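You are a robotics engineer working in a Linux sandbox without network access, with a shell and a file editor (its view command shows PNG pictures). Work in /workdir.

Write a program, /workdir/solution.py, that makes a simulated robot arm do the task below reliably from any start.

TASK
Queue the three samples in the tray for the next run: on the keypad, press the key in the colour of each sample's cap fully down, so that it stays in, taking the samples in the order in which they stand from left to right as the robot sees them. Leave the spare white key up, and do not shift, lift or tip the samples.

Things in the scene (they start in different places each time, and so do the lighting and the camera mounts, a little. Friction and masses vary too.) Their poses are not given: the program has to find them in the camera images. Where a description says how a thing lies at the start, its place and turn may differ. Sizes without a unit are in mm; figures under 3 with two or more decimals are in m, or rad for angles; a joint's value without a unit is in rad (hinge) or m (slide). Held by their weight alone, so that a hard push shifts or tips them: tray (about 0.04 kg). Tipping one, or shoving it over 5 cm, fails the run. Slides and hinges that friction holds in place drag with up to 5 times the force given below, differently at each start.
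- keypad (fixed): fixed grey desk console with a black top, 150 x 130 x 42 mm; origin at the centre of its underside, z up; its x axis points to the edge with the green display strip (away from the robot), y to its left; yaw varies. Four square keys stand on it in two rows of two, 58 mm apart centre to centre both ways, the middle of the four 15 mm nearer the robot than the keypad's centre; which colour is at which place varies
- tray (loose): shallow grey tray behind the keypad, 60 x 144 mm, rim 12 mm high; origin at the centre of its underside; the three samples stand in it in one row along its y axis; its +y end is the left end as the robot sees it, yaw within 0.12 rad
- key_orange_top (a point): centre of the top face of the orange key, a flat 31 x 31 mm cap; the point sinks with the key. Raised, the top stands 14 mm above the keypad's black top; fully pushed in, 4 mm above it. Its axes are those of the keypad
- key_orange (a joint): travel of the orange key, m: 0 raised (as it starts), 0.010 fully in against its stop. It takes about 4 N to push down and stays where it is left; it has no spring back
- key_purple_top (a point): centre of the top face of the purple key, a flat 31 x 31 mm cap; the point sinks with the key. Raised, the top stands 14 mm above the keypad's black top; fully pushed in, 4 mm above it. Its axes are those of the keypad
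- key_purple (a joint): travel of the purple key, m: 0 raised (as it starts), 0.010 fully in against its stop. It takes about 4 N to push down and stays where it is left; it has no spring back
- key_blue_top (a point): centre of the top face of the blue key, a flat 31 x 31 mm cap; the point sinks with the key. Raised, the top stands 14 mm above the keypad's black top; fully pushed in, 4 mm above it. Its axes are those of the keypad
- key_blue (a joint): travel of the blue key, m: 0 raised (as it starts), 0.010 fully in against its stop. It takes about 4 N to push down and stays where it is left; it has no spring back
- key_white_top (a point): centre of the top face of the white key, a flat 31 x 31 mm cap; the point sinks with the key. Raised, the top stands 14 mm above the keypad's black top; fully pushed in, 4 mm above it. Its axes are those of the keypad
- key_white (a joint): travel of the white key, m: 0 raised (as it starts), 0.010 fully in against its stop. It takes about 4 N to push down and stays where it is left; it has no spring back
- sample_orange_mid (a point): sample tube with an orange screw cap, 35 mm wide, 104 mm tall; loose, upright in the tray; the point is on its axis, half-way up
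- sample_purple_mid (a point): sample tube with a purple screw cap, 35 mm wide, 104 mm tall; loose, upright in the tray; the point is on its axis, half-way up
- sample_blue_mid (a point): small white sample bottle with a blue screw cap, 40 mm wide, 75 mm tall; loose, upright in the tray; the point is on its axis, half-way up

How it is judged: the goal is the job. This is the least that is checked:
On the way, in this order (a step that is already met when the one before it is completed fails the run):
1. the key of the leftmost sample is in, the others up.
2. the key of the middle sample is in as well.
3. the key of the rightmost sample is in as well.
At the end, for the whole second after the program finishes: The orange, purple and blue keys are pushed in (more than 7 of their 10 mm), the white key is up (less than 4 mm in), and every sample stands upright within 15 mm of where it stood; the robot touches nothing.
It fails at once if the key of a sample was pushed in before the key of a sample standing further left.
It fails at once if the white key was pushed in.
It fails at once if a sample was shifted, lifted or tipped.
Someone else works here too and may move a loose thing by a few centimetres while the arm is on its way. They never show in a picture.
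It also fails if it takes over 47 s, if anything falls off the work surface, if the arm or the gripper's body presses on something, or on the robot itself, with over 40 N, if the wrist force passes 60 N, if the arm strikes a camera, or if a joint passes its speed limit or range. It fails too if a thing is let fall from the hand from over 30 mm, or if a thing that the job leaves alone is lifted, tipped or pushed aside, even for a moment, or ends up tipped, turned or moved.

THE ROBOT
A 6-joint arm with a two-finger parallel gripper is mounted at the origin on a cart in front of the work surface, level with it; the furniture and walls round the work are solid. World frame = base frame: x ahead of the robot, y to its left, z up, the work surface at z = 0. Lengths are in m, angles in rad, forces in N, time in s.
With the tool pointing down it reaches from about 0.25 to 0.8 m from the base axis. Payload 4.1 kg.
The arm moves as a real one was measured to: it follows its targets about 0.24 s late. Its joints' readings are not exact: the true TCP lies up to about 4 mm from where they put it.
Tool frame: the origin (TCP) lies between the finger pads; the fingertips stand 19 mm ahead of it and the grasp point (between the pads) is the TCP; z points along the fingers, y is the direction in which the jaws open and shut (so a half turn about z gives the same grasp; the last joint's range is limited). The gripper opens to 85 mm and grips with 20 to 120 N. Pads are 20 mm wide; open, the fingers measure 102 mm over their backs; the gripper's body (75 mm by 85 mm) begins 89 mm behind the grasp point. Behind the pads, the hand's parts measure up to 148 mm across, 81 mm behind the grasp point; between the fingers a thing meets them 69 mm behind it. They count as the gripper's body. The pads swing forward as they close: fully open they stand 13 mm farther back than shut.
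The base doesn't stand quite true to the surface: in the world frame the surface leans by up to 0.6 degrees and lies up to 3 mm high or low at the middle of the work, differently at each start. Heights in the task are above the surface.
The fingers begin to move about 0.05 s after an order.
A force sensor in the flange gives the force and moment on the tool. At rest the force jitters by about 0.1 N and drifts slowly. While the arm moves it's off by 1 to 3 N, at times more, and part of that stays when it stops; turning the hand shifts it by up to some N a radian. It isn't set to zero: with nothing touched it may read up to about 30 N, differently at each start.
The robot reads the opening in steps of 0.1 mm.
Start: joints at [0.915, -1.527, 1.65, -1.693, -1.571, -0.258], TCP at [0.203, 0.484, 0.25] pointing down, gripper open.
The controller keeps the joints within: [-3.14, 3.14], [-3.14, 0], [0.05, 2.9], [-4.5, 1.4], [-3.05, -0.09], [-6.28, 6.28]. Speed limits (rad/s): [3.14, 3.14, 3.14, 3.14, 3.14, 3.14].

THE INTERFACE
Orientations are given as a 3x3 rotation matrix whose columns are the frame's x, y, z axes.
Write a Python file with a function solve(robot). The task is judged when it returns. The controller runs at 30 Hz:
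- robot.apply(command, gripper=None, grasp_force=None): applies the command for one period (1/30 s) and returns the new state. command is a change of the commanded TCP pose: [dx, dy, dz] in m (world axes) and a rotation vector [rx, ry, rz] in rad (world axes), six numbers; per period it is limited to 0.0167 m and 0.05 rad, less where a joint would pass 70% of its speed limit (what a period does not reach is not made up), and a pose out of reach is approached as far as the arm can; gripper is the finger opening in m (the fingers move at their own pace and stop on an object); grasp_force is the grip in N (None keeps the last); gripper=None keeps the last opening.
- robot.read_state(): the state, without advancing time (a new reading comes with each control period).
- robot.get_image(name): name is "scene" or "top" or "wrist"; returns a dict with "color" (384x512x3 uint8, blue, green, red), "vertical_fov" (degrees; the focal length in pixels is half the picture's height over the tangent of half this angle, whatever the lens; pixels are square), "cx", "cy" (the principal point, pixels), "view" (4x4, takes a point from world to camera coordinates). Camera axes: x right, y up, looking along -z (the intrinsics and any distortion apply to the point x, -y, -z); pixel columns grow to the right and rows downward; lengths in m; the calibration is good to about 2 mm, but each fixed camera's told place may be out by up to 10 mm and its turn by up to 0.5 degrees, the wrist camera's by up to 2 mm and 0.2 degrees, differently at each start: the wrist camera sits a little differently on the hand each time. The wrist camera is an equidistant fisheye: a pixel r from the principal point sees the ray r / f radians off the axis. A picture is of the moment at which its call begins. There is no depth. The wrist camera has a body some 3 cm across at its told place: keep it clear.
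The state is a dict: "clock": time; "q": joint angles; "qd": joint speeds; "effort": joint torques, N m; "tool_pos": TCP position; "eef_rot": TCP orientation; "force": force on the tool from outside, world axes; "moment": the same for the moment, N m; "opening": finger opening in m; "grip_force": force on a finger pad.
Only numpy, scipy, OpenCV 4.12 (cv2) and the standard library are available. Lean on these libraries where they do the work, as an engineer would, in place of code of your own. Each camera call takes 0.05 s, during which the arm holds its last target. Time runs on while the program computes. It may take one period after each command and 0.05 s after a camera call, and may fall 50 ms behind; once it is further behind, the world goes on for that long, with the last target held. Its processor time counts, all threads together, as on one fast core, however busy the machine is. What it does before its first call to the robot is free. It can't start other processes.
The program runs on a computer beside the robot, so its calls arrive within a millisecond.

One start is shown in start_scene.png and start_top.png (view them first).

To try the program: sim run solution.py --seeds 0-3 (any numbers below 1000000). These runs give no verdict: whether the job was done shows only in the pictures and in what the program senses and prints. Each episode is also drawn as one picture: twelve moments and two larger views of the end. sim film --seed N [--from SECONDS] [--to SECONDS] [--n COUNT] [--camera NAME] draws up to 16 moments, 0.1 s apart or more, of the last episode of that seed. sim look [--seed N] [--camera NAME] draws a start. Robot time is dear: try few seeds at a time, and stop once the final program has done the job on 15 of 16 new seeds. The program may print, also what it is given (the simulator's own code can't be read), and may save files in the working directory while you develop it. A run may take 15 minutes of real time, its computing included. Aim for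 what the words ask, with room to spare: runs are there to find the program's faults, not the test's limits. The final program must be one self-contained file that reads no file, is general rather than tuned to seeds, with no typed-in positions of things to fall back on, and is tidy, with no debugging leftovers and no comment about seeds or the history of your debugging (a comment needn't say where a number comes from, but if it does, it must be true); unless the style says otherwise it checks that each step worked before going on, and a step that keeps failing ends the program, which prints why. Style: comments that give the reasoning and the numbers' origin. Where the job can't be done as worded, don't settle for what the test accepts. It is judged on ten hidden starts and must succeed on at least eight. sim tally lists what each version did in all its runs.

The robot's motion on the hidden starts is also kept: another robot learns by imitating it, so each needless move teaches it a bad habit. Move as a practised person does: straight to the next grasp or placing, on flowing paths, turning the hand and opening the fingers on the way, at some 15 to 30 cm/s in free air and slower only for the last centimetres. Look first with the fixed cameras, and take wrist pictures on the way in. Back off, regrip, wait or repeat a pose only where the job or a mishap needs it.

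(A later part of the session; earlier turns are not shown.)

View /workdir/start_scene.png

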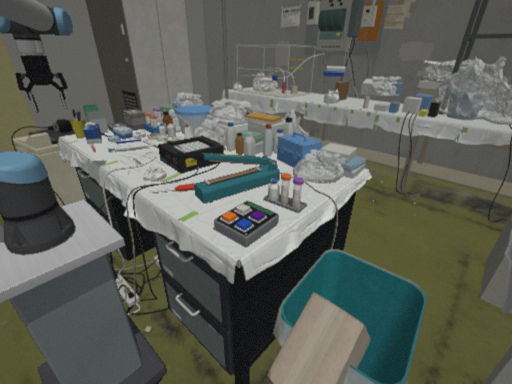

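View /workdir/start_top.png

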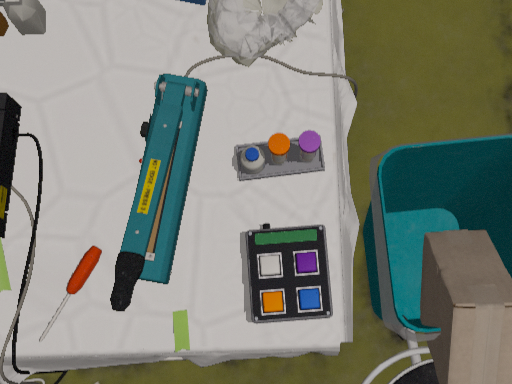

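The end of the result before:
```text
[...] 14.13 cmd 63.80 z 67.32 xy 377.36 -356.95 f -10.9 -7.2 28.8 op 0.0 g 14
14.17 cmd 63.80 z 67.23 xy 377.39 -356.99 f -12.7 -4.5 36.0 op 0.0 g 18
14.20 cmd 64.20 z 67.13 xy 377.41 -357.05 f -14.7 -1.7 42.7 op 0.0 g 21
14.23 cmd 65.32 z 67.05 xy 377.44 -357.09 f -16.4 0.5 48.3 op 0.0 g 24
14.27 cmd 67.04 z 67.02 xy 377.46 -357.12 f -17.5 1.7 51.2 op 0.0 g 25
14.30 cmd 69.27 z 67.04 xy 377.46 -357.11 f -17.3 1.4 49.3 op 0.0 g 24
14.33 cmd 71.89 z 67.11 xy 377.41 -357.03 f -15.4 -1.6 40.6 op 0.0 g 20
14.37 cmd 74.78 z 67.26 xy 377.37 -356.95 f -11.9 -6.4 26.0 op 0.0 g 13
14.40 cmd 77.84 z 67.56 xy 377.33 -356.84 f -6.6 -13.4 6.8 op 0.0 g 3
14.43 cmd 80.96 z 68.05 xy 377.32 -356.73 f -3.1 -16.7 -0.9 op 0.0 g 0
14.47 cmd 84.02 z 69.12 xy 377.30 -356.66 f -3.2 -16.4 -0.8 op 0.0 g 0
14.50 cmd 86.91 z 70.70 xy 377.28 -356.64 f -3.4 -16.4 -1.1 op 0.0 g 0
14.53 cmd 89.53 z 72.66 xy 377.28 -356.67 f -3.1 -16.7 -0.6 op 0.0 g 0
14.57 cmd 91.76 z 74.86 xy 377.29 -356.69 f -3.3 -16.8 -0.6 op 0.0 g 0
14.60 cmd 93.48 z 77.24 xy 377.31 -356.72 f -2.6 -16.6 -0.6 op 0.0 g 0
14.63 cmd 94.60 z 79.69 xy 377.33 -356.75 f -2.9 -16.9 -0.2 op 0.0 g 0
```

```bash
cd /workdir; cat > solution.py <<'E'
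"""Press the keypad's keys in the order in which the samples stand, left to right.

The top camera gives the order and the keypad's rough place. A wrist picture taken in
passing corrects the aim, and the shut fingertips press each key until its stop is felt.
"""
import itertools
from collections import namedtuple

import cv2
import numpy as np

# Figures from the task description (m, s).
KEY_TOP = 0.042 + 0.014
KEY_PITCH = 0.058
KEY_TRAVEL = 0.010
CAP_TOP = {"orange": 0.104, "purple": 0.104, "blue": 0.075}
TRAY_LENGTH = 0.144
FINGERTIP = 0.019
PERIOD = 1 / 30
# The keys' places about their middle. Points of the table plane are complex: x + iy.
SLOTS = KEY_PITCH / 2 * np.array([1 + 1j, 1 - 1j, -1 - 1j, -1 + 1j])

# Wide colour bands, as the lighting varies; size and layout then rule out the clutter.
HSV_RANGE = {"orange": ((2, 120, 60), (30, 255, 255)),
             "purple": ((125, 65, 40), (165, 255, 255)),
             "blue": ((98, 90, 40), (123, 255, 255))}
COLOURS = tuple(HSV_RANGE)
KEY_WIDTHS = (0.025, 0.037)   # 31 mm; a key much hidden by the fingers falls outside
CAP_WIDTHS = (0.014, 0.044)   # the bottle's cap measures about 20 mm, the tubes' 35 mm

CRUISE_SPEED = 0.28
HOP_SPEED = 0.18
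PRESS_SPEED = 0.025           # with the 0.24 s lag the target leads by 6 mm, less than a key's travel
CREEP_SPEED = 0.003
ACCELERATION = 0.7
BEND = 0.16                   # the approach stays at its starting height, above the clutter
                              # (up to about 0.2 m), until it is this near to the key
LOOK_RANGE = 0.15             # from here the wrist camera sees all keys beside the fingers
HOP_RISE = 0.04               # of the hop's control points; the tips peak some 25 mm over the keys
CLEARANCE = 0.05              # lift after the last key
FIRST_MARGIN = 0.009          # height doubt: surface 3 mm, its lean 2 mm, joint readings 4 mm
FELT_MARGIN = 0.004           # once a key was felt, little more than the lean (1 mm) remains

TOUCH_FORCE = 2.0             # half of what the lightest key takes
STOP_FORCE = 24.0             # more than the stiffest key takes (5 x 4 N)
OVERPRESS = 0.0017            # arm and fingers yield about 1 mm per 20 N (measured): at most 34 N
ATTEMPTS = 3

Keypad = namedtuple("Keypad", "keys centre yaw top")


class Failure(Exception):
    """A step that could not be completed."""


# ---------------------------------------------------------------- seeing

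def to_plane(image, pixels, height, fisheye):
    """Where the rays through the pixels meet the level plane at the given height."""
    focal = image["color"].shape[0] / 2 / np.tan(np.radians(image["vertical_fov"]) / 2)
    xy = (pixels - (image["cx"], image["cy"])) / focal
    forward = np.ones(len(xy))
    if fisheye:
        angle = np.linalg.norm(xy, axis=1)
        xy, forward = xy * np.sinc(angle / np.pi)[:, None], np.cos(angle)
    pose = np.linalg.inv(image["view"])
    rays = np.c_[xy[:, 0], -xy[:, 1], -forward] @ pose[:3, :3].T
    return pose[:2, 3] + rays[:, :2] * ((height - pose[2, 3]) / rays[:, 2:])


def patches(image, colour, height, widths, fisheye=False):
    """Centres of the patches of a colour that would have a fitting width at that height."""
    hsv = cv2.cvtColor(image["color"], cv2.COLOR_BGR2HSV)
    mask = cv2.morphologyEx(cv2.inRange(hsv, *HSV_RANGE[colour]), cv2.MORPH_OPEN, np.ones((3, 3)))
    _, labels, stats, _ = cv2.connectedComponentsWithStats(mask)
    centres = []
    for label, (x, y, w, h, area) in enumerate(stats):
        if not 50 < area < 4000:
            continue
        inside, value = labels[y:y + h, x:x + w] == label, hsv[y:y + h, x:x + w, 2]
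        # Side faces are darker than the top and would pull the centre towards the camera.
        rows, cols = np.nonzero(inside & (value > 0.7 * np.median(value[inside])))
        points = to_plane(image, np.c_[cols + x, rows + y], height, fisheye)
        sides = cv2.minAreaRect(points.astype(np.float32))[1]
        if widths[0] < min(sides) and max(sides) < widths[1]:
            centres.append(complex(*points.mean(axis=0)))
    return centres


def find_keypad(image, fisheye=False):
    """The three coloured patches that best form corners of the key square, or None."""
    candidates = [patches(image, colour, KEY_TOP, KEY_WIDTHS, fisheye) for colour in COLOURS]
    best, least = None, 0.003
    for seen in map(np.array, itertools.product(*candidates)):
        # The square looks the same after a quarter turn, so the first colour's slot is arbitrary.
        for others in itertools.permutations((1, 2, 3), 2):
            slots = SLOTS[[0, *others]]
            fit = np.polyfit(slots, seen, 1)   # turn and scale, then the centre
            error = np.abs(np.polyval(fit, slots) - seen).max()
            if error < least and abs(abs(fit[0]) - 1) < 0.06:
                best, least = (slots, fit), error
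    if best is None:
        return None
    slots, (turn, centre) = best
    top = KEY_TOP
    if fisheye:
        # From this near, the square's apparent size tells its true distance along the rays.
        x, y, z = np.linalg.inv(image["view"])[:3, 3]
        centre = complex(x, y) + (centre - complex(x, y)) / abs(turn)
        top = z - (z - KEY_TOP) / abs(turn)
    keys = dict(zip(COLOURS, centre + slots * turn / abs(turn)))
    # Of the four quarter turns, the keypad has the one that faces away from the robot.
    return Keypad(keys, centre, np.angle(turn ** 4) / 4, top)


def find_order(image, keypad):
    """The caps' colours from left (+y) to right, or None unless exactly one row is seen."""
    candidates = [[cap for cap in patches(image, colour, CAP_TOP[colour], CAP_WIDTHS)
                   if cap.real > keypad.centre.real + 0.075 and abs(cap - keypad.centre) < 0.4]
                  for colour in COLOURS]   # behind the keypad, which is 150 mm long
    orders = set()
    for caps in map(np.array, itertools.product(*candidates)):
        side_by_side = np.diff(np.sort(caps.imag)).min() > 0.02
        if side_by_side and np.ptp(caps.imag) < TRAY_LENGTH and np.ptp(caps.real) < 0.06:
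            orders.add(tuple(COLOURS[i] for i in np.argsort(-caps.imag)))
    return orders.pop() if len(orders) == 1 else None


# ---------------------------------------------------------------- moving

def at(point, height):
    return np.array([point.real, point.imag, height])


def bezier(*controls):
    """Points along the Bezier curve with these control points."""
    t = np.linspace(0, 1, 60)[:, None]
    while len(controls) > 1:
        controls = [(1 - t) * a + t * b for a, b in zip(controls, controls[1:])]
    return controls[0]


def paced(path, speed, end_speed=PRESS_SPEED):
    """One target per period along the path, speeding up and slowing down evenly."""
    along = np.r_[0, np.cumsum(np.linalg.norm(np.diff(path, axis=0), axis=1))]
    done, now = 0.0, PRESS_SPEED
    while done < along[-1]:
        braking = np.sqrt(end_speed ** 2 + 2 * ACCELERATION * max(along[-1] - done - now * PERIOD, 0))
        now = min(speed, now + ACCELERATION * PERIOD, braking)
        done += now * PERIOD
        yield np.array([np.interp(done, along, axis) for axis in path.T])


class Arm:
    """Keeps the commanded pose. The hand always points down with the fingers shut."""

    def __init__(self, robot):
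        self.robot = robot
        self.state = robot.read_state()
        self.target = np.array(self.state["tool_pos"])
        self.yaw = np.arctan2(self.state["eef_rot"][1][0], self.state["eef_rot"][0][0])
        self.forces = []

    @property
    def place(self):
        return complex(*self.state["tool_pos"][:2])

    @property
    def height(self):
        return self.state["tool_pos"][2]

    def step(self, target, yaw=None):
        turn = 0.0 if yaw is None else yaw - self.yaw
        self.state = self.robot.apply(np.r_[target - self.target, 0, 0, turn], gripper=0.0)
        self.target, self.yaw = target, self.yaw + turn
        self.forces.append(self.state["force"][2])

    def follow(self, path, speed):
        for target in paced(path, speed):
            self.step(target)

    def settle(self, tolerance=0.002):
        """Wait for the arm to catch up with its target."""
        for _ in range(round(2 / PERIOD)):
            if np.linalg.norm(self.state["tool_pos"] - self.target) < tolerance:
                return
            self.step(self.target)
        raise Failure("the arm does not reach its target")

    def hop(self, goal):
        """Arch over to the goal, leaving and arriving vertically."""
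        rise = np.array([0, 0, HOP_RISE])
        self.follow(bezier(self.target, self.target + rise, goal + rise, goal), HOP_SPEED)

    def lift(self, distance):
        self.follow(bezier(self.target, self.target + (0, 0, distance)), HOP_SPEED)


# ---------------------------------------------------------------- the job

def survey(robot):
    """The keypad's rough pose and the samples' order, from the top camera."""
    for _ in range(ATTEMPTS):
        image = robot.get_image("top")
        keypad = find_keypad(image)
        order = keypad and find_order(image, keypad)
        if order:
            return keypad, order
    raise Failure("the top camera does not show the " + ("three caps" if keypad else "keys"))


def look_closely(robot, rough):
    """The keypad as the wrist camera sees it, or None if that contradicts the rough pose."""
    keypad = find_keypad(robot.get_image("wrist"), fisheye=True)
    # The top camera may be out by 10 mm, plus 0.5 degrees over its 1.3 m: 22 mm.
    if keypad and all(abs(keypad.keys[c] - rough.keys[c]) < 0.035 for c in COLOURS):
        return keypad
    return None


def approach(arm, rough, colour, height):
    """Sweep to just above a key, turning the hand square to it and correcting the aim in flight."""
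    start, start_yaw, key = arm.target, arm.yaw, rough.keys[colour]
    bend = at(key + BEND * (arm.place - key) / abs(arm.place - key), start[2])
    path = np.vstack([start, bezier(bend, at(key, start[2]), at(key, height))])
    targets = list(paced(path, CRUISE_SPEED))
    keypad, next_look, shift = None, 0, 0j
    for i, target in enumerate(targets):
        if keypad:
            shift += 0.25 * (keypad.keys[colour] - key - shift)   # blends in within 0.4 s
        elif i >= next_look and abs(arm.place - rough.centre) < LOOK_RANGE:
            keypad, next_look = look_closely(arm.robot, rough), i + 4
        turned = min(i / (0.75 * len(targets)), 1)
        arm.step(target + at(shift, 0), start_yaw + (rough.yaw - start_yaw) * turned ** 2 * (3 - 2 * turned))
    return keypad


def look_again(arm, rough):
    """Mishap only: rise, and view the keys at rest from places where the fingers hide none."""
    for side in (0, 0.05, -0.05):
        view = rough.centre + complex(-0.07, side) * np.exp(1j * rough.yaw)
        above = at(complex(*arm.target[:2]), 0.24)
        arm.follow(bezier(arm.target, above, above, at(view, 0.24)), HOP_SPEED)
        arm.settle()
        keypad = look_closely(arm.robot, rough)
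        if keypad:
            return keypad
    raise Failure("the wrist camera does not show the keys")


def push(arm, key, lowest):
    """Push down on a key. Returns the TCP heights of first touch and of the stop (None if not felt).

    The arm is too stiff and too late to be halted by force alone, so the target never goes
    further below the last height reached without touching than the key can give way.
    """
    zero, free, pressed_for = np.median(arm.forces[-5:]), arm.height, 0.0
    while free > lowest and pressed_for < 2.0:
        force = arm.forces[-1] - zero
        if force > STOP_FORCE:
            return free, arm.height
        if force > TOUCH_FORCE:
            pressed_for += PERIOD
        else:   # the sensor's offset wanders as the arm moves: follow it until the touch
            zero, free, pressed_for = np.median(arm.forces[-7:]), arm.height, 0.0
        # The touch lies up to one period's travel below `free`; a slow creep makes that up.
        floor = free - KEY_TRAVEL - OVERPRESS - CREEP_SPEED * max(pressed_for - 0.55, 0)
        height = min(arm.target[2], max(arm.target[2] - PRESS_SPEED * PERIOD, floor))
        arm.step(at(key, height))
    return (free if pressed_for else None), None


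def queue_samples(robot):
    rough, order = survey(robot)
    arm = Arm(robot)
    level, margin = KEY_TOP + FINGERTIP, FIRST_MARGIN   # TCP height at a raised key, and its doubt
    keypad = approach(arm, rough, order[0], level + margin) or look_again(arm, rough)
    # Someone may have moved the samples meanwhile. If the arm hides them, the first look stands.
    order = find_order(robot.get_image("top"), rough) or order
    print("order from the left:", ", ".join(order))

    for colour in order:
        touches = []
        for attempt in range(ATTEMPTS):
            hover = at(keypad.keys[colour], level + margin)
            if np.linalg.norm(arm.target - hover) > 0.003:
                arm.hop(hover)
            touch, stop = push(arm, keypad.keys[colour], level - margin - attempt * KEY_TRAVEL / 2)
            touches += [] if touch is None else [touch]
            # A stop a full travel below the touch is the key's own; anything else is in the way.
            if stop is not None and max(touches) - stop > 0.9 * KEY_TRAVEL:
                break
            print(f"{colour} key: no stop felt at its full travel")
            arm.lift(CLEARANCE)
        else:
            raise Failure(f"the {colour} key does not go fully in")
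        print(f"{colour} key is on its stop, {1000 * (max(touches) - stop):.1f} mm below the touch")
        level, margin = stop + KEY_TRAVEL, FELT_MARGIN
    arm.lift(CLEARANCE)
    arm.settle(0.01)


def solve(robot):
    try:
        queue_samples(robot)
    except Failure as failure:
        print("stopped:", failure)
E
cat > mkdev.sh <<'E'
# development copy: same program, with a recorder round the robot
cp solution.py dev.py; cat >> dev.py <<'F'

import pickle, time, os
_solve=solve; _lc=look_closely
def look_closely(r,rough):
    k=_lc(r,rough)
    print('wrist', k and 'shift %.1f %.1f top %.1f yaw %.3f %.3f'%((k.centre-rough.centre).real*1e3,(k.centre-rough.centre).imag*1e3,k.top*1e3,k.yaw,rough.yaw), np.round(rough.centre,3)); r.kp=k
    return k
class Rec:
    def __init__(s,r): s.r=r; s.log=[]; s.im=[]; s.c=np.zeros(3); s.kp=None
    def read_state(s): return s.r.read_state()
    def get_image(s,n):
        im=s.r.get_image(n); s.im.append((n,len(s.log),im)); return im
    def apply(s,c,**k):
        st=s.r.apply(c,**k); s.c=s.c+c[:3]; s.log.append(np.r_[st['clock'],s.c,st['tool_pos'],st['force']]); return st
_push=push
def push(arm,key,lo):
    n=len(arm.forces); t,s=_push(arm,key,lo); L=np.array(arm.robot.log[n-1:]); f=L[:,9]-np.median(arm.forces[n-5:n])
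    i=np.argmax(f>3)
    print('  touch top %.1f slide %.1f  lat err at touch %.1f  v %.0f  t %.2f+%.2f  pre-noise %.1f'%((t-FINGERTIP)*1e3,np.median(f[i:]),abs(complex(*L[i,4:6])-key)*1e3,(L[i-2,6]-L[i-1,6])*3e4,L[i,0]-L[0,0],L[-1,0]-L[i,0],np.abs(f[:i-1]).max()))
    return t,s
def solve(robot):
    r=Rec(robot); _solve(r)
    for n in ('top','scene','wrist'): r.get_image(n)
    a=r.im[0][2]; b=r.im[-3][2]
    print('caps moved',[np.round([1e3*min(abs(p-q) for q in patches(a,c,CAP_TOP[c],CAP_WIDTHS)) for p in patches(b,c,CAP_TOP[c],CAP_WIDTHS) if p.real>r.kp.centre.real+.075],1).tolist() for c in COLOURS])
    f='d/run_%d.pkl'%time.time_ns(); pickle.dump((np.array(r.log),r.im,r.kp and tuple(r.kp)),open(f,'wb'))
F
E
sh mkdev.sh; sim run dev.py --seeds 1-3; ls d
```

```text
seed 1: ran (10.93 s)
  peaks (forces smoothed over 0.04 s; joint_speed as a share of its limit): {'wrist_N': 29.7, 'joint_speed': 0.32}
  printed:
    wrist shift 6.3 -11.2 top 57.5 yaw 0.267 0.270 (0.391-0.309j)
    order from the left: orange, blue, purple
      touch top 58.8 slide 13.6  lat err at touch 0.1  v 26  t 0.62+0.53  pre-noise 1.4
    orange key is on its stop, 10.4 mm below the touch
      touch top 59.2 slide 11.8  lat err at touch 0.3  v 28  t 0.40+0.73  pre-noise 1.1
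    blue key is on its stop, 10.8 mm below the touch
      touch top 59.0 slide 6.4  lat err at touch 0.3  v 27  t 0.43+0.87  pre-noise 1.4
    purple key is on its stop, 11.0 mm below the touch
    caps moved [[0.0], [0.1], [0.1]]
seed 2: ran (12.0 s)
  peaks (forces smoothed over 0.04 s; joint_speed as a share of its limit): {'wrist_N': 29.35, 'joint_speed': 0.29}
  printed:
    wrist shift -8.5 -6.8 top 47.9 yaw -0.261 -0.248 (0.457-0.345j)
    order from the left: orange, purple, blue
      touch top 57.4 slide 9.1  lat err at touch 0.0  v 25  t 0.65+0.93  pre-noise 0.9
    orange key is on its stop, 11.0 mm below the touch
      touch top 57.8 slide 10.2  lat err at touch 0.4  v 27  t 0.40+0.93  pre-noise 0.8
    purple key is on its stop, 11.0 mm below the touch
      touch top 57.6 slide 12.0  lat err at touch 0.3  v 28  t 0.40+1.00  pre-noise 1.1
    blue key is on its stop, 11.1 mm below the touch
    caps moved [[0.0], [0.0], [0.0]]
seed 3: ran (11.63 s)
  peaks (forces smoothed over 0.04 s; joint_speed as a share of its limit): {'wrist_N': 30.28, 'joint_speed': 0.31}
  printed:
    wrist shift 0.5 6.4 top 51.4 yaw 0.046 0.051 (0.41-0.365j)
    order from the left: purple, blue, orange
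      touch top 54.0 slide 7.5  lat err at touch 0.1  v 25  t 0.78+0.70  pre-noise 1.2
    purple key is on its stop, 10.6 mm below the touch
      touch top 55.0 slide 8.8  lat err at touch 0.4  v 27  t 0.40+0.90  pre-noise 0.8
    blue key is on its stop, 11.0 mm below the touch
      touch top 54.9 slide 8.2  lat err at touch 0.4  v 28  t 0.40+0.90  pre-noise 0.6
    orange key is on its stop, 10.8 mm below the touch
    caps moved [[524.2, 0.0], [0.0], [0.0]]
seed 1 drawn, picture: /workdir/pics/film_6_1.png
seed 2 drawn, picture: /workdir/pics/film_6_2.png
seed 3 drawn, picture: /workdir/pics/film_6_3.png
3 run
p3.txt
probe.pkl
probe2.pkl
run_1799215886781712916.pkl
run_1799215887633079605.pkl
run_1799215891423804471.pkl
```

View /workdir/pics/film_6_2.png

```bash
cd /workdir; cat > an3.py <<'E'
import pickle,glob,sys,cv2,numpy as np
import matplotlib; matplotlib.use('Agg'); import matplotlib.pyplot as P
E
python3 an3.py 2>&1|tail -1; cat > an3.py <<'E'
import pickle,glob,sys,cv2,numpy as np
np.set_printoptions(precision=1,suppress=True,linewidth=160)
R=[pickle.load(open(f,'rb')) for f in sorted(glob.glob('d/run*'))[-3:]]
cv2.imwrite('m.png',np.vstack([np.hstack([r[1][k][2]['color'] for k in (1,2,-1)]) for r in R]))
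L=R[1][0]; p0=L[0,4:7]
for i in range(85,215,2): print('%.2f'%L[i,0],(L[i,1:4]+p0)*1e3,L[i,4:7]*1e3,'v %.0f'%(np.linalg.norm(L[i,4:7]-L[i-1,4:7])/(L[i,0]-L[i-1,0])*1e3),'%.1f'%L[i,9])
E
python3 an3.py
```

View /workdir/m.png

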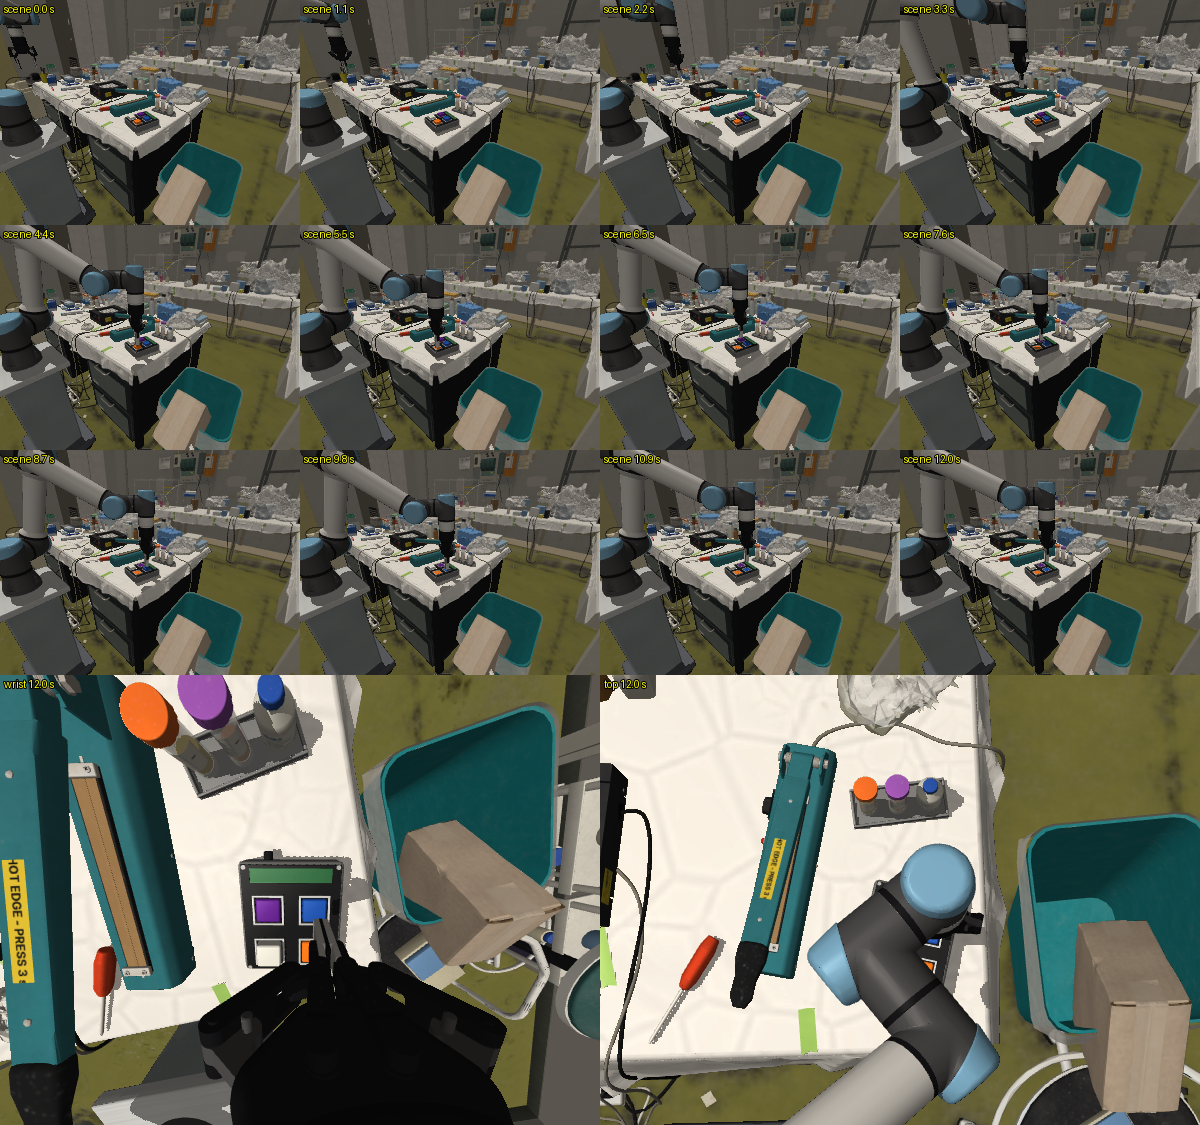

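```text
ModuleNotFoundError: No module named 'matplotlib'
2.97 [ 351.1 -255.9  207. ] [ 341. -207.  234.] v 225 -6.7
3.03 [ 354.9 -270.   192.4] [ 343.9 -220.9  227.6] v 240 -6.7
3.10 [ 357.6 -280.6  176.1] [ 347.4 -235.4  219. ] v 264 -6.6
3.17 [ 359.4 -288.3  158.9] [ 350.9 -249.5  208. ] v 275 -6.4
3.23 [ 360.7 -293.7  140.9] [ 354.  -262.3  194.8] v 279 -7.5
3.30 [ 361.4 -296.9  124.6] [ 356.6 -273.1  180. ] v 279 -7.1
3.37 [ 361.8 -298.6  111. ] [ 358.6 -281.8  164. ] v 272 -7.4
3.43 [ 362.  -299.4  100.3] [ 360.1 -288.2  148. ] v 255 -6.9
3.50 [ 362.1 -299.8   92.5] [ 361.  -292.7  133. ] v 228 -8.1
3.57 [ 362.1 -299.9   87.4] [ 361.6 -295.7  119.8] v 194 -8.4
3.63 [ 362.1 -299.9   84.8] [ 361.8 -297.5  108.8] v 158 -8.4
3.75 [ 362.1 -299.9   84. ] [ 362.  -299.    95.4] v 107 -8.0
3.82 [ 362.1 -299.9   82.9] [ 362.  -299.4   90.9] v 61 -7.9
3.88 [ 362.1 -299.9   81.2] [ 362.1 -299.6   88. ] v 39 -7.1
3.95 [ 362.1 -299.9   79.6] [ 362.1 -299.8   85.8] v 33 -7.4
4.02 [ 362.1 -299.9   77.9] [ 362.1 -299.8   83.8] v 28 -7.2
4.08 [ 362.1 -299.9   76.2] [ 362.1 -299.9   82. ] v 26 -7.2
4.15 [ 362.1 -299.9   74.6] [ 362.1 -299.9   80.3] v 26 -7.1
4.22 [ 362.1 -299.9   72.9] [ 362.1 -299.9   78.6] v 25 -7.2
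4.28 [ 362.1 -299.9   71.2] [ 362.2 -300.1   77.1] v 20 5.1
4.35 [ 362.1 -299.9   69.6] [ 362.2 -300.1   75.6] v 23 5.3
4.42 [ 362.1 -299.9   67.9] [ 362.2 -300.1   74. ] v 25 5.2
4.48 [ 362.1 -299.9   66.2] [ 362.2 -300.1   72.3] v 25 5.2
4.55 [ 362.1 -299.9   66.1] [ 362.1 -300.1   70.7] v 25 5.1
4.62 [ 362.1 -299.9   66.1] [ 362.1 -300.1   69.2] v 21 5.1
4.68 [ 362.1 -299.9   66.1] [ 362.1 -300.1   68.2] v 14 4.8
4.75 [ 362.1 -299.9   66.1] [ 362.1 -300.1   67.5] v 9 9.7
4.82 [ 362.1 -299.9   66.1] [ 362.2 -300.2   67.4] v 1 18.4
4.88 [ 362.2 -300.1   70.1] [ 362.2 -300.2   67.4] v 1 21.0
4.95 [ 362.5 -301.4   77. ] [ 362.1 -300.1   67.5] v 5 -0.4
5.02 [ 363.6 -305.4   86.3] [ 362.1 -300.1   68.8] v 28 -7.6
5.08 [ 365.7 -312.9   95.4] [ 362.4 -301.    72.5] v 67 -8.1
5.15 [ 368.4 -322.7  101.8] [ 363.1 -303.4   78.2] v 103 -7.5
5.22 [ 371.4 -333.8  104.7] [ 364.4 -307.9   85. ] v 129 -7.6
5.28 [ 374.5 -345.1  102.7] [ 366.3 -314.4   91.4] v 143 -7.6
5.35 [ 376.5 -352.4   95.8] [ 368.7 -322.7   96.3] v 149 -6.6
5.42 [ 377.2 -355.1   88.9] [ 371.1 -331.6   98.3] v 139 -7.0
5.48 [ 377.4 -355.8   84.3] [ 373.3 -339.6   97.2] v 119 -6.8
5.55 [ 377.4 -355.9   82. ] [ 374.8 -345.6   94.1] v 99 -6.9
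5.62 [ 377.4 -355.9   80.6] [ 375.8 -349.6   90.4] v 78 -7.3
5.68 [ 377.4 -355.9   78.9] [ 376.4 -352.1   87.1] v 58 -7.4
5.75 [ 377.4 -355.9   77.2] [ 376.8 -353.7   84.4] v 44 -7.2
5.82 [ 377.4 -355.9   75.6] [ 377.1 -354.6   82.2] v 35 -7.4
5.88 [ 377.4 -355.9   73.9] [ 377.3 -355.1   80.1] v 31 -7.3
5.95 [ 377.4 -355.9   72.2] [ 377.3 -355.5   78.2] v 28 -7.3
6.02 [ 377.4 -355.9   70.6] [ 377.4 -355.7   76.7] v 20 4.8
6.08 [ 377.4 -355.9   68.9] [ 377.4 -355.7   75.1] v 25 5.3
6.15 [ 377.4 -355.9   67.2] [ 377.4 -355.7   73.4] v 26 4.9
6.22 [ 377.4 -355.9   66.5] [ 377.4 -355.8   71.7] v 25 5.2
6.28 [ 377.4 -355.9   66.5] [ 377.4 -355.8   70.1] v 23 4.5
6.35 [ 377.4 -355.9   66.5] [ 377.4 -355.8   68.9] v 16 4.4
6.42 [ 377.4 -355.9   66.5] [ 377.4 -355.8   68.1] v 10 4.7
6.48 [ 377.4 -355.9   66.5] [ 377.4 -355.8   67.6] v 6 4.5
6.55 [ 377.4 -355.9   66.5] [ 377.4 -355.8   67.5] v 1 12.0
6.62 [ 377.4 -355.9   66.3] [ 377.4 -355.8   67.4] v 0 14.2
6.68 [ 377.4 -355.9   66.1] [ 377.4 -355.8   67.4] v 1 16.3
6.75 [ 377.5 -355.8   67.6] [ 377.4 -355.9   67.4] v 1 19.2
6.82 [ 377.9 -355.1   73. ] [ 377.4 -355.8   67.4] v 2 14.6
6.88 [ 379.6 -352.2   81. ] [ 377.5 -355.6   67.9] v 10 -8.0
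6.95 [ 383.2 -345.8   89.8] [ 377.8 -355.1   70.2] v 46 -7.9
7.02 [ 388.  -337.3   96.7] [ 378.8 -353.4   74.8] v 84 -8.0
7.08 [ 393.5 -327.7  101.5] [ 380.9 -350.    80.8] v 116 -7.3
7.15 [ 399.3 -317.6  104.2] [ 384.1 -344.6   87.1] v 138 -7.3
7.22 [ 405.2 -307.2  104.6] [ 388.3 -337.7   92.7] v 151 -7.4
7.28 [ 411.  -297.   102.1] [ 393.1 -329.5   97.1] v 159 -7.2
```

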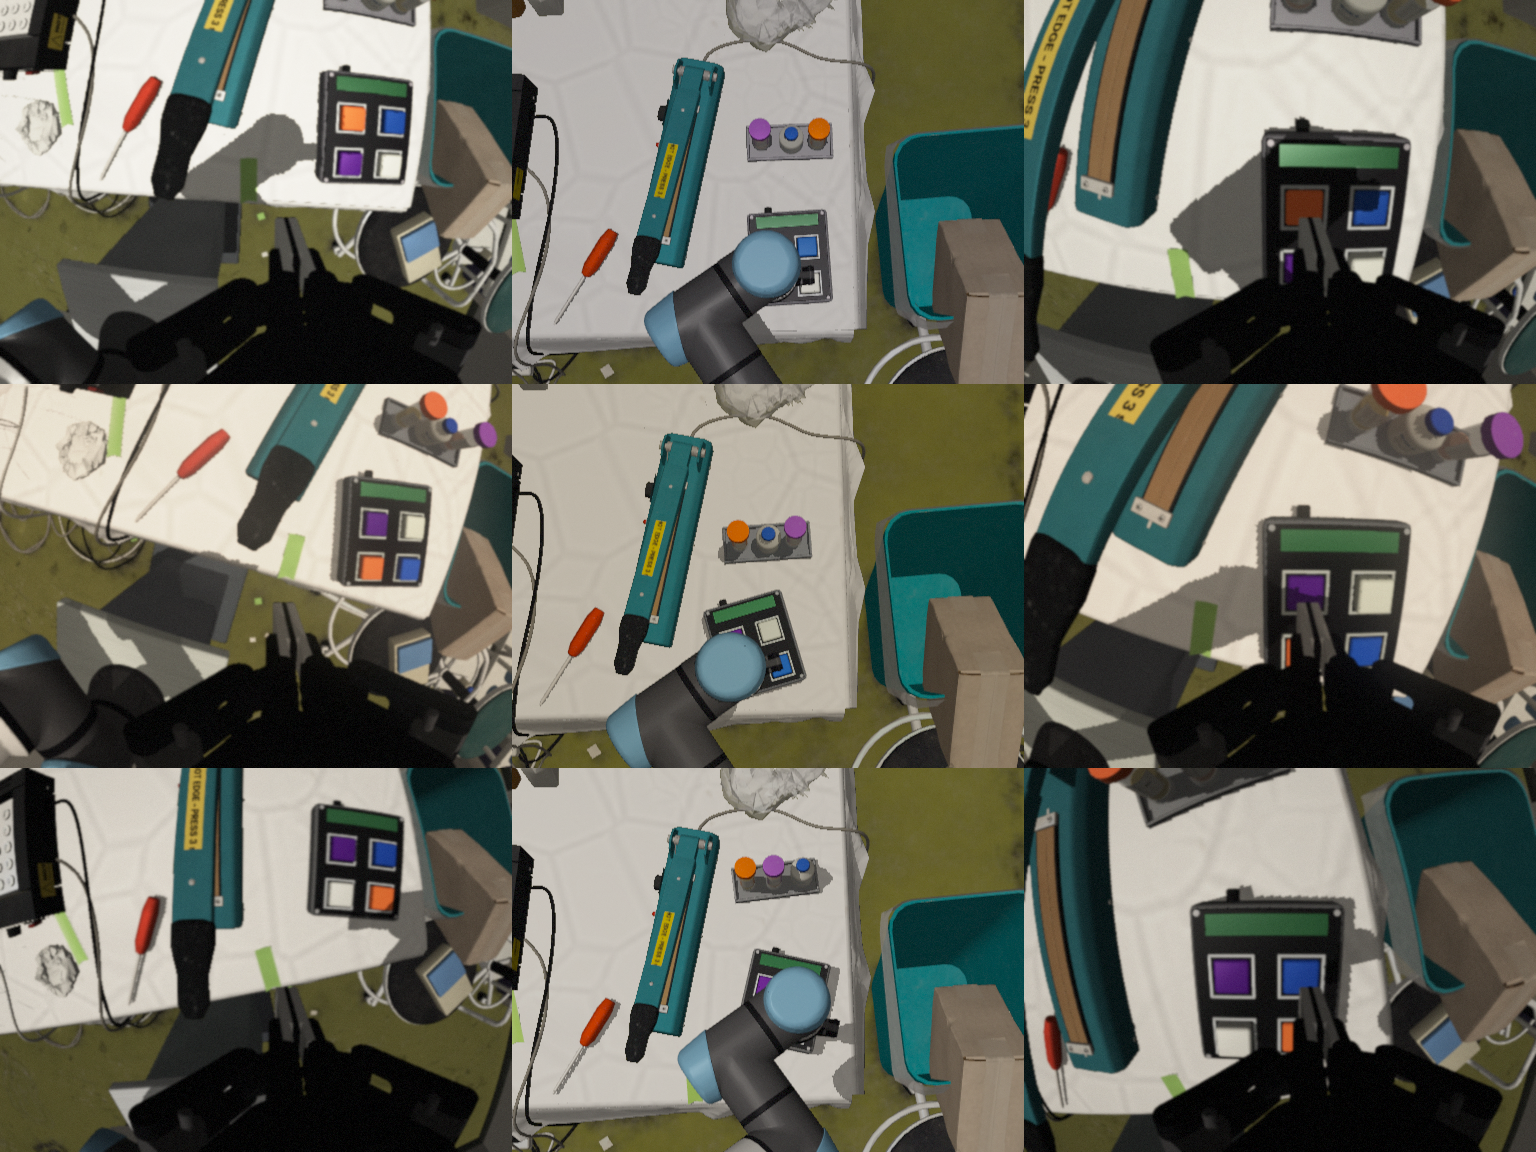

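```bash
cd /workdir; sim run dev.py --seeds 4-8 | grep -v "on its stop"; cat > an4.py <<'E'
import pickle,glob,cv2,numpy as np,solution as S
np.set_printoptions(precision=1,suppress=True,linewidth=160)
def mk(mode,thr):
    def patches(image, colour, height, widths, fisheye=False):
        hsv = cv2.cvtColor(image["color"], cv2.COLOR_BGR2HSV)
        mask = cv2.morphologyEx(cv2.inRange(hsv, *S.HSV_RANGE[colour]), cv2.MORPH_OPEN, np.ones((3, 3)))
        _, labels, stats, _ = cv2.connectedComponentsWithStats(mask); c=[]
        for label, (x, y, w, h, area) in enumerate(stats):
            if not 50 < area < 4000: continue
            inside, value = labels[y:y + h, x:x + w] == label, hsv[y:y + h, x:x + w, 2]
            rows, cols = np.nonzero(inside & (value > thr * np.median(value[inside])))
            p = S.to_plane(image, np.c_[cols + x, rows + y], height, fisheye)
            m,sides,_ = cv2.minAreaRect(p.astype(np.float32))
            if widths[0] < min(sides) and max(sides) < widths[1]:
                c.append(complex(*(m if mode=='rect' else p.mean(0)))); INFO.append((colour,c[-1],np.median(hsv[labels==label],0),np.array(sides)*1e3))
        return c
    return patches
T=[]
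for f in sorted(glob.glob('d/run*')):
    L,I,kp=pickle.load(open(f,'rb')); im=I[1][2]; felt=L[:,6].min()+0.0105-0.019
    cam=complex(*np.linalg.inv(im['view'])[:2,3]); zc=np.linalg.inv(im['view'])[2,3]
    out=[]
    for mode,thr in (('mean',.7),('rect',.7),('mean',0),('rect',0)):
        INFO=[];S.patches=mk(mode,thr); k=S.find_keypad(im,True)
        if not k: out.append('none'); continue
        c=cam+(k.centre-cam)*(zc-felt)/(zc-k.top)-kp[1]
        out.append('%s%.1f dz %5.1f c %4.1f %4.1f'%(mode,thr,(k.top-felt)*1e3,c.real*1e3,c.imag*1e3))
        if (mode,thr)==('mean',.7): inf=[(c[0],h,s) for c,p,h,s in INFO if abs(p-k.centre)<.06]
    print('felt %.1f |'%(felt*1e3),' | '.join(out)); print('      ',*[f'{a}{b}{c}' for a,b,c in inf])
    cv=None
E
python3 an4.py
```

```text
seed 4: ran (11.63 s)
  peaks (forces smoothed over 0.04 s; joint_speed as a share of its limit): {'wrist_N': 28.84, 'joint_speed': 0.25}
  printed:
    wrist shift 9.5 -4.3 top 54.5 yaw -0.253 -0.261 (0.477-0.33j)
    order from the left: blue, orange, purple
      touch top 61.0 slide 12.8  lat err at touch 0.1  v 26  t 0.52+0.83  pre-noise 0.9
      touch top 61.9 slide 9.7  lat err at touch 0.4  v 28  t 0.40+0.97  pre-noise 1.0
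      touch top 61.6 slide 7.8  lat err at touch 0.3  v 28  t 0.40+0.93  pre-noise 0.6
    caps moved [[0.0], [0.0], [0.1]]
seed 5: ran (11.47 s)
  peaks (forces smoothed over 0.04 s; joint_speed as a share of its limit): {'wrist_N': 29.59, 'joint_speed': 0.28}
  printed:
    wrist shift 3.4 -2.9 top 49.2 yaw -0.135 -0.138 (0.479-0.307j)
    order from the left: purple, orange, blue
      touch top 57.4 slide 8.0  lat err at touch 0.0  v 25  t 0.65+0.87  pre-noise 1.6
      touch top 57.4 slide 6.7  lat err at touch 0.3  v 28  t 0.40+0.87  pre-noise 0.7
      touch top 57.3 slide 12.5  lat err at touch 0.5  v 27  t 0.43+0.67  pre-noise 1.1
    caps moved [[0.0], [0.0], [0.0]]
seed 6: ran (12.13 s)
  peaks (forces smoothed over 0.04 s; joint_speed as a share of its limit): {'wrist_N': 29.4, 'joint_speed': 0.26}
  printed:
    wrist shift 0.1 1.0 top 56.7 yaw -0.082 -0.070 (0.472-0.368j)
    order from the left: purple, blue, orange
      touch top 60.8 slide 12.4  lat err at touch 0.0  v 25  t 0.52+0.97  pre-noise 1.1
      touch top 60.9 slide 11.9  lat err at touch 0.4  v 28  t 0.40+0.97  pre-noise 1.0
      touch top 61.4 slide 11.7  lat err at touch 0.4  v 28  t 0.40+1.00  pre-noise 0.4
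    caps moved [[0.0], [0.0], [0.1]]
seed 7: ran (10.73 s)
  peaks (forces smoothed over 0.04 s; joint_speed as a share of its limit): {'wrist_N': 28.64, 'joint_speed': 0.31}
  printed:
    wrist shift -1.8 -0.9 top 54.7 yaw -0.170 -0.160 (0.394-0.304j)
    order from the left: orange, blue, purple
      touch top 59.0 slide 13.0  lat err at touch 0.1  v 26  t 0.58+0.60  pre-noise 1.0
      touch top 59.1 slide 12.6  lat err at touch 0.3  v 27  t 0.43+0.77  pre-noise 0.4
      touch top 59.1 slide 11.7  lat err at touch 0.5  v 28  t 0.40+0.63  pre-noise 1.0
    caps moved [[4.3, 0.0], [0.0], [0.1]]
seed 8: ran (11.3 s)
  peaks (forces smoothed over 0.04 s; joint_speed as a share of its limit): {'wrist_N': 28.82, 'joint_speed': 0.28}
  printed:
    wrist shift 0.7 3.8 top 58.1 yaw 0.171 0.173 (0.412-0.33j)
    order from the left: orange, purple, blue
      touch top 58.3 slide 6.2  lat err at touch 0.0  v 25  t 0.62+0.90  pre-noise 0.6
      touch top 58.1 slide 11.9  lat err at touch 0.4  v 29  t 0.40+0.73  pre-noise 0.6
      touch top 58.1 slide 10.6  lat err at touch 0.3  v 26  t 0.43+0.77  pre-noise 0.8
    caps moved [[0.1], [0.0], [0.0]]
seed 4 drawn, picture: /workdir/pics/film_11_4.png
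seed 5 drawn, picture: /workdir/pics/film_11_5.png
seed 6 drawn, picture: /workdir/pics/film_11_6.png
seed 7 drawn, picture: /workdir/pics/film_11_7.png
seed 8 drawn, picture: /workdir/pics/film_11_8.png
5 run
felt 53.9 | mean0.7 dz  -2.5 c  0.2  1.1 | rect0.7 dz  -1.4 c  0.2  0.8 | mean0.0 dz  -4.6 c  0.6  2.7 | rect0.0 dz  -4.5 c  0.6  2.3
       o[ 12. 179. 246.][29.6 30.2] p[138. 168. 151.][28.3 30.1] b[110. 190. 166.][29.5 28.2]
felt 58.4 | mean0.7 dz  -0.9 c  0.0  0.5 | rect0.7 dz  -1.1 c  0.1  0.2 | mean0.0 dz  -2.5 c  0.1  1.4 | rect0.0 dz  -2.3 c  0.3  1.1
       o[ 10. 178. 230.][29.9 29.6] p[140. 143. 123.][29.6 29.1] b[112. 155. 167.][28.5 29.4]
felt 56.8 | mean0.7 dz  -8.9 c  0.4  3.3 | rect0.7 dz  -4.2 c -0.1  3.0 | mean0.0 dz  -8.9 c -0.1  3.8 | rect0.0 dz  -7.1 c -0.4  3.5
       o[ 10. 197. 207.][30.9 30. ] p[137. 191. 106.][30.2 29.2] b[111. 201. 136.][29.8 29. ]
felt 58.7 | mean0.7 dz  -4.1 c  0.4  1.7 | rect0.7 dz  -3.9 c  0.4  1.5 | mean0.0 dz  -8.1 c  0.7  3.1 | rect0.0 dz  -7.5 c  0.6  2.8
       o[ 13. 186. 214.][30.1 29.5] p[137. 180. 138.][29.8 29.2] b[111. 199. 180.][28.9 29.7]
felt 57.0 | mean0.7 dz  -7.8 c  0.0  3.0 | rect0.7 dz  -8.2 c -0.1  2.8 | mean0.0 dz  -5.6 c  0.3  4.0 | rect0.0 dz  -5.8 c  0.4  3.8
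       o[ 14. 183. 211.][29.1 29.5] p[139. 174. 151.][28.2 30.2] b[110. 180. 201.][27.7 28.9]
felt 60.5 | mean0.7 dz  -3.8 c  0.5  1.6 | rect0.7 dz  -4.2 c  0.6  1.4 | mean0.0 dz  -4.3 c  0.8  2.5 | rect0.0 dz  -4.5 c  0.7  2.2
       o[ 14. 191. 168.][30.4 30.4] p[136. 194. 110.][29.  30.6] b[111. 197. 146.][29.7 30.1]
felt 60.9 | mean0.7 dz  -6.4 c  1.0  2.7 | rect0.7 dz  -5.8 c  1.0  2.4 | mean0.0 dz  -8.0 c  1.6  3.5 | rect0.0 dz  -6.7 c  1.6  3.2
       o[ 12. 181. 163.][29.9 29.5] p[137. 170. 114.][29.7 29.2] b[110. 186. 149.][28.7 30. ]
felt 57.7 | mean0.7 dz   0.4 c -0.1 -0.2 | rect0.7 dz   1.4 c  0.1 -0.1 | mean0.0 dz  -1.6 c  0.7  1.0 | rect0.0 dz   1.1 c  0.8  0.5
       o[ 15.  183.5 208. ][28.9 31.1] p[141. 180. 129.][29.7 30.5] b[110. 192. 157.][27.5 29.4]
```

```bash
cd /workdir; python3 - <<'E'
s=open('solution.py').read()
def rep(a,b):
    global s
    assert s.count(a)==1,a
    s=s.replace(a,b)
rep('''    top = KEY_TOP
    if fisheye:
        # From this near, the square's apparent size tells its true distance along the rays.
        x, y, z = np.linalg.inv(image["view"])[:3, 3]
        centre = complex(x, y) + (centre - complex(x, y)) / abs(turn)
        top = z - (z - KEY_TOP) / abs(turn)
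''','')
rep(" / 4, top)"," / 4)"); rep("keys centre yaw top","keys centre yaw")
rep('''CAP_WIDTHS = (0.014, 0.044)   # the bottle's cap measures about 20 mm, the tubes' 35 mm
''','''# In the top picture the tubes' caps measure about 33 mm and the bottle's about 19 mm.
CAP_WIDTHS = {"orange": (0.027, 0.041), "purple": (0.027, 0.041), "blue": (0.014, 0.027)}
''')
rep("CAP_TOP[colour], CAP_WIDTHS)","CAP_TOP[colour], CAP_WIDTHS[colour])")
rep("LOOK_RANGE = 0.15 ","LOOK_RANGE = 0.13 ")
rep("some 25 mm","some 20 mm")
rep("OVERPRESS = 0.0017 ","OVERPRESS = 0.0019 "); rep("at most 34 N","38 N if held")
rep("pressed_for - 0.55","pressed_for - 0.5")
rep('''        # The touch lies up to one period's travel below `free`; a slow creep makes that up.
''','''        # The touch lies up to one period's travel below `free`. Once the key has had time
        # to go in, a slow creep makes that up.
''')
rep('''        arm.step(target + at(shift, 0), start_yaw + (rough.yaw - start_yaw) * turned ** 2 * (3 - 2 * turned))
''','''        yaw = start_yaw + (rough.yaw - start_yaw) * turned ** 2 * (3 - 2 * turned)
        arm.step(target + at(shift, 0), yaw)
''')
rep('''def paced(path, speed, end_speed=PRESS_SPEED):
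    """One target per period along the path, speeding up and slowing down evenly."""''','''def paced(path, speed):
    """One target per period along the path, which begins and ends at the pressing speed."""''')
rep('''        braking = np.sqrt(end_speed ** 2 + 2 * ACCELERATION * max(along[-1] - done - now * PERIOD, 0))
        now = min(speed, now + ACCELERATION * PERIOD, braking)
''','''        left = max(along[-1] - done - now * PERIOD, 0)
        braking = np.sqrt(PRESS_SPEED ** 2 + 2 * ACCELERATION * left)
        now = min(speed, now + ACCELERATION * PERIOD, braking)
''')
rep('''            touches += [] if touch is None else [touch]
''','''            if touch is not None:
                touches.append(touch)
''')
rep('''    """Sweep to just above a key, turning the hand square to it and correcting the aim in flight."""''','''    """Sweep to just above a key, turning the hand square to it and correcting the aim in flight.

    Returns the keypad as the wrist camera saw it, or None if no picture showed it.
    """''')
open('solution.py','w').write(s)
m=open('mkdev.sh').read().replace(" top %.1f yaw"," yaw").replace("k.top*1e3,","").replace("CAP_WIDTHS)","CAP_WIDTHS[c])")
open('mkdev.sh','w').write(m)
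E
cat > an5.py <<'E'
import pickle,glob,numpy as np,solution as S
for f in sorted(glob.glob('d/run*')):
    L,I,kp=pickle.load(open(f,'rb')); k=S.find_keypad(I[0][2])
    T=[i[2] for i in I if i[0]=='top']
    print([S.find_order(t,k) and ''.join(c[0] for c in S.find_order(t,k)) for t in T],[len(S.patches(T[0],c,S.CAP_TOP[c],S.CAP_WIDTHS[c])) for c in S.COLOURS])
E
python3 an5.py; sh mkdev.sh; cp dev.py fault.py; cat >> fault.py <<'E'
# forced mishaps: no wrist picture in flight, and the first push cut short
_ap=approach
def approach(arm,rough,c,h):
    global look_closely
    k=look_closely; look_closely=lambda *a:None; r=_ap(arm,rough,c,h); look_closely=k; return r
_p2=push; N=[0]
def push(arm,key,lo):
    N[0]+=1
    if N[0]==2:
        z=np.median(arm.forces[-5:])
        while arm.forces[-1]-z<3: free=arm.height; arm.step(at(key,arm.target[2]-PRESS_SPEED*PERIOD))
        for _ in range(5): arm.step(arm.target)
        return free,None
    return _p2(arm,key,lo)
E
sim run fault.py --seeds 9
```

```text
['pbo', 'pbo', 'pbo'] [2, 1, 1]
['obp', 'obp', 'obp'] [2, 2, 1]
['opb', 'opb', 'opb'] [2, 2, 1]
['obp', 'obp', 'obp'] [2, 2, 1]
['pob', 'pob', 'pob'] [2, 2, 1]
['pbo', 'pbo', 'pbo'] [2, 2, 1]
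['bop', None, 'bop'] [2, 2, 1]
['opb', 'opb', 'opb'] [2, 2, 1]
seed 9: ran (16.57 s)
  peaks (forces smoothed over 0.04 s; joint_speed as a share of its limit): {'wrist_N': 57.39, 'joint_speed': 0.25}
  printed:
    wrist shift -9.1 -6.3 yaw 0.162 0.161 (0.495-0.348j)
    order from the left: orange, purple, blue
      touch top 57.9 slide 12.8  lat err at touch 0.0  v 25  t 0.63+0.93  pre-noise 0.9
    orange key is on its stop, 11.0 mm below the touch
    purple key: no stop felt at its full travel
      touch top 53.5 slide 11.8  lat err at touch 0.0  v 25  t 0.60+0.27  pre-noise 0.3
    purple key is on its stop, 10.6 mm below the touch
      touch top 57.7 slide 10.9  lat err at touch 0.3  v 27  t 0.40+0.90  pre-noise 0.8
    blue key is on its stop, 11.1 mm below the touch
    caps moved [[0.1], [0.0], [0.1]]
seed 9 drawn, picture: /workdir/pics/film_12_9.png
1 run
```

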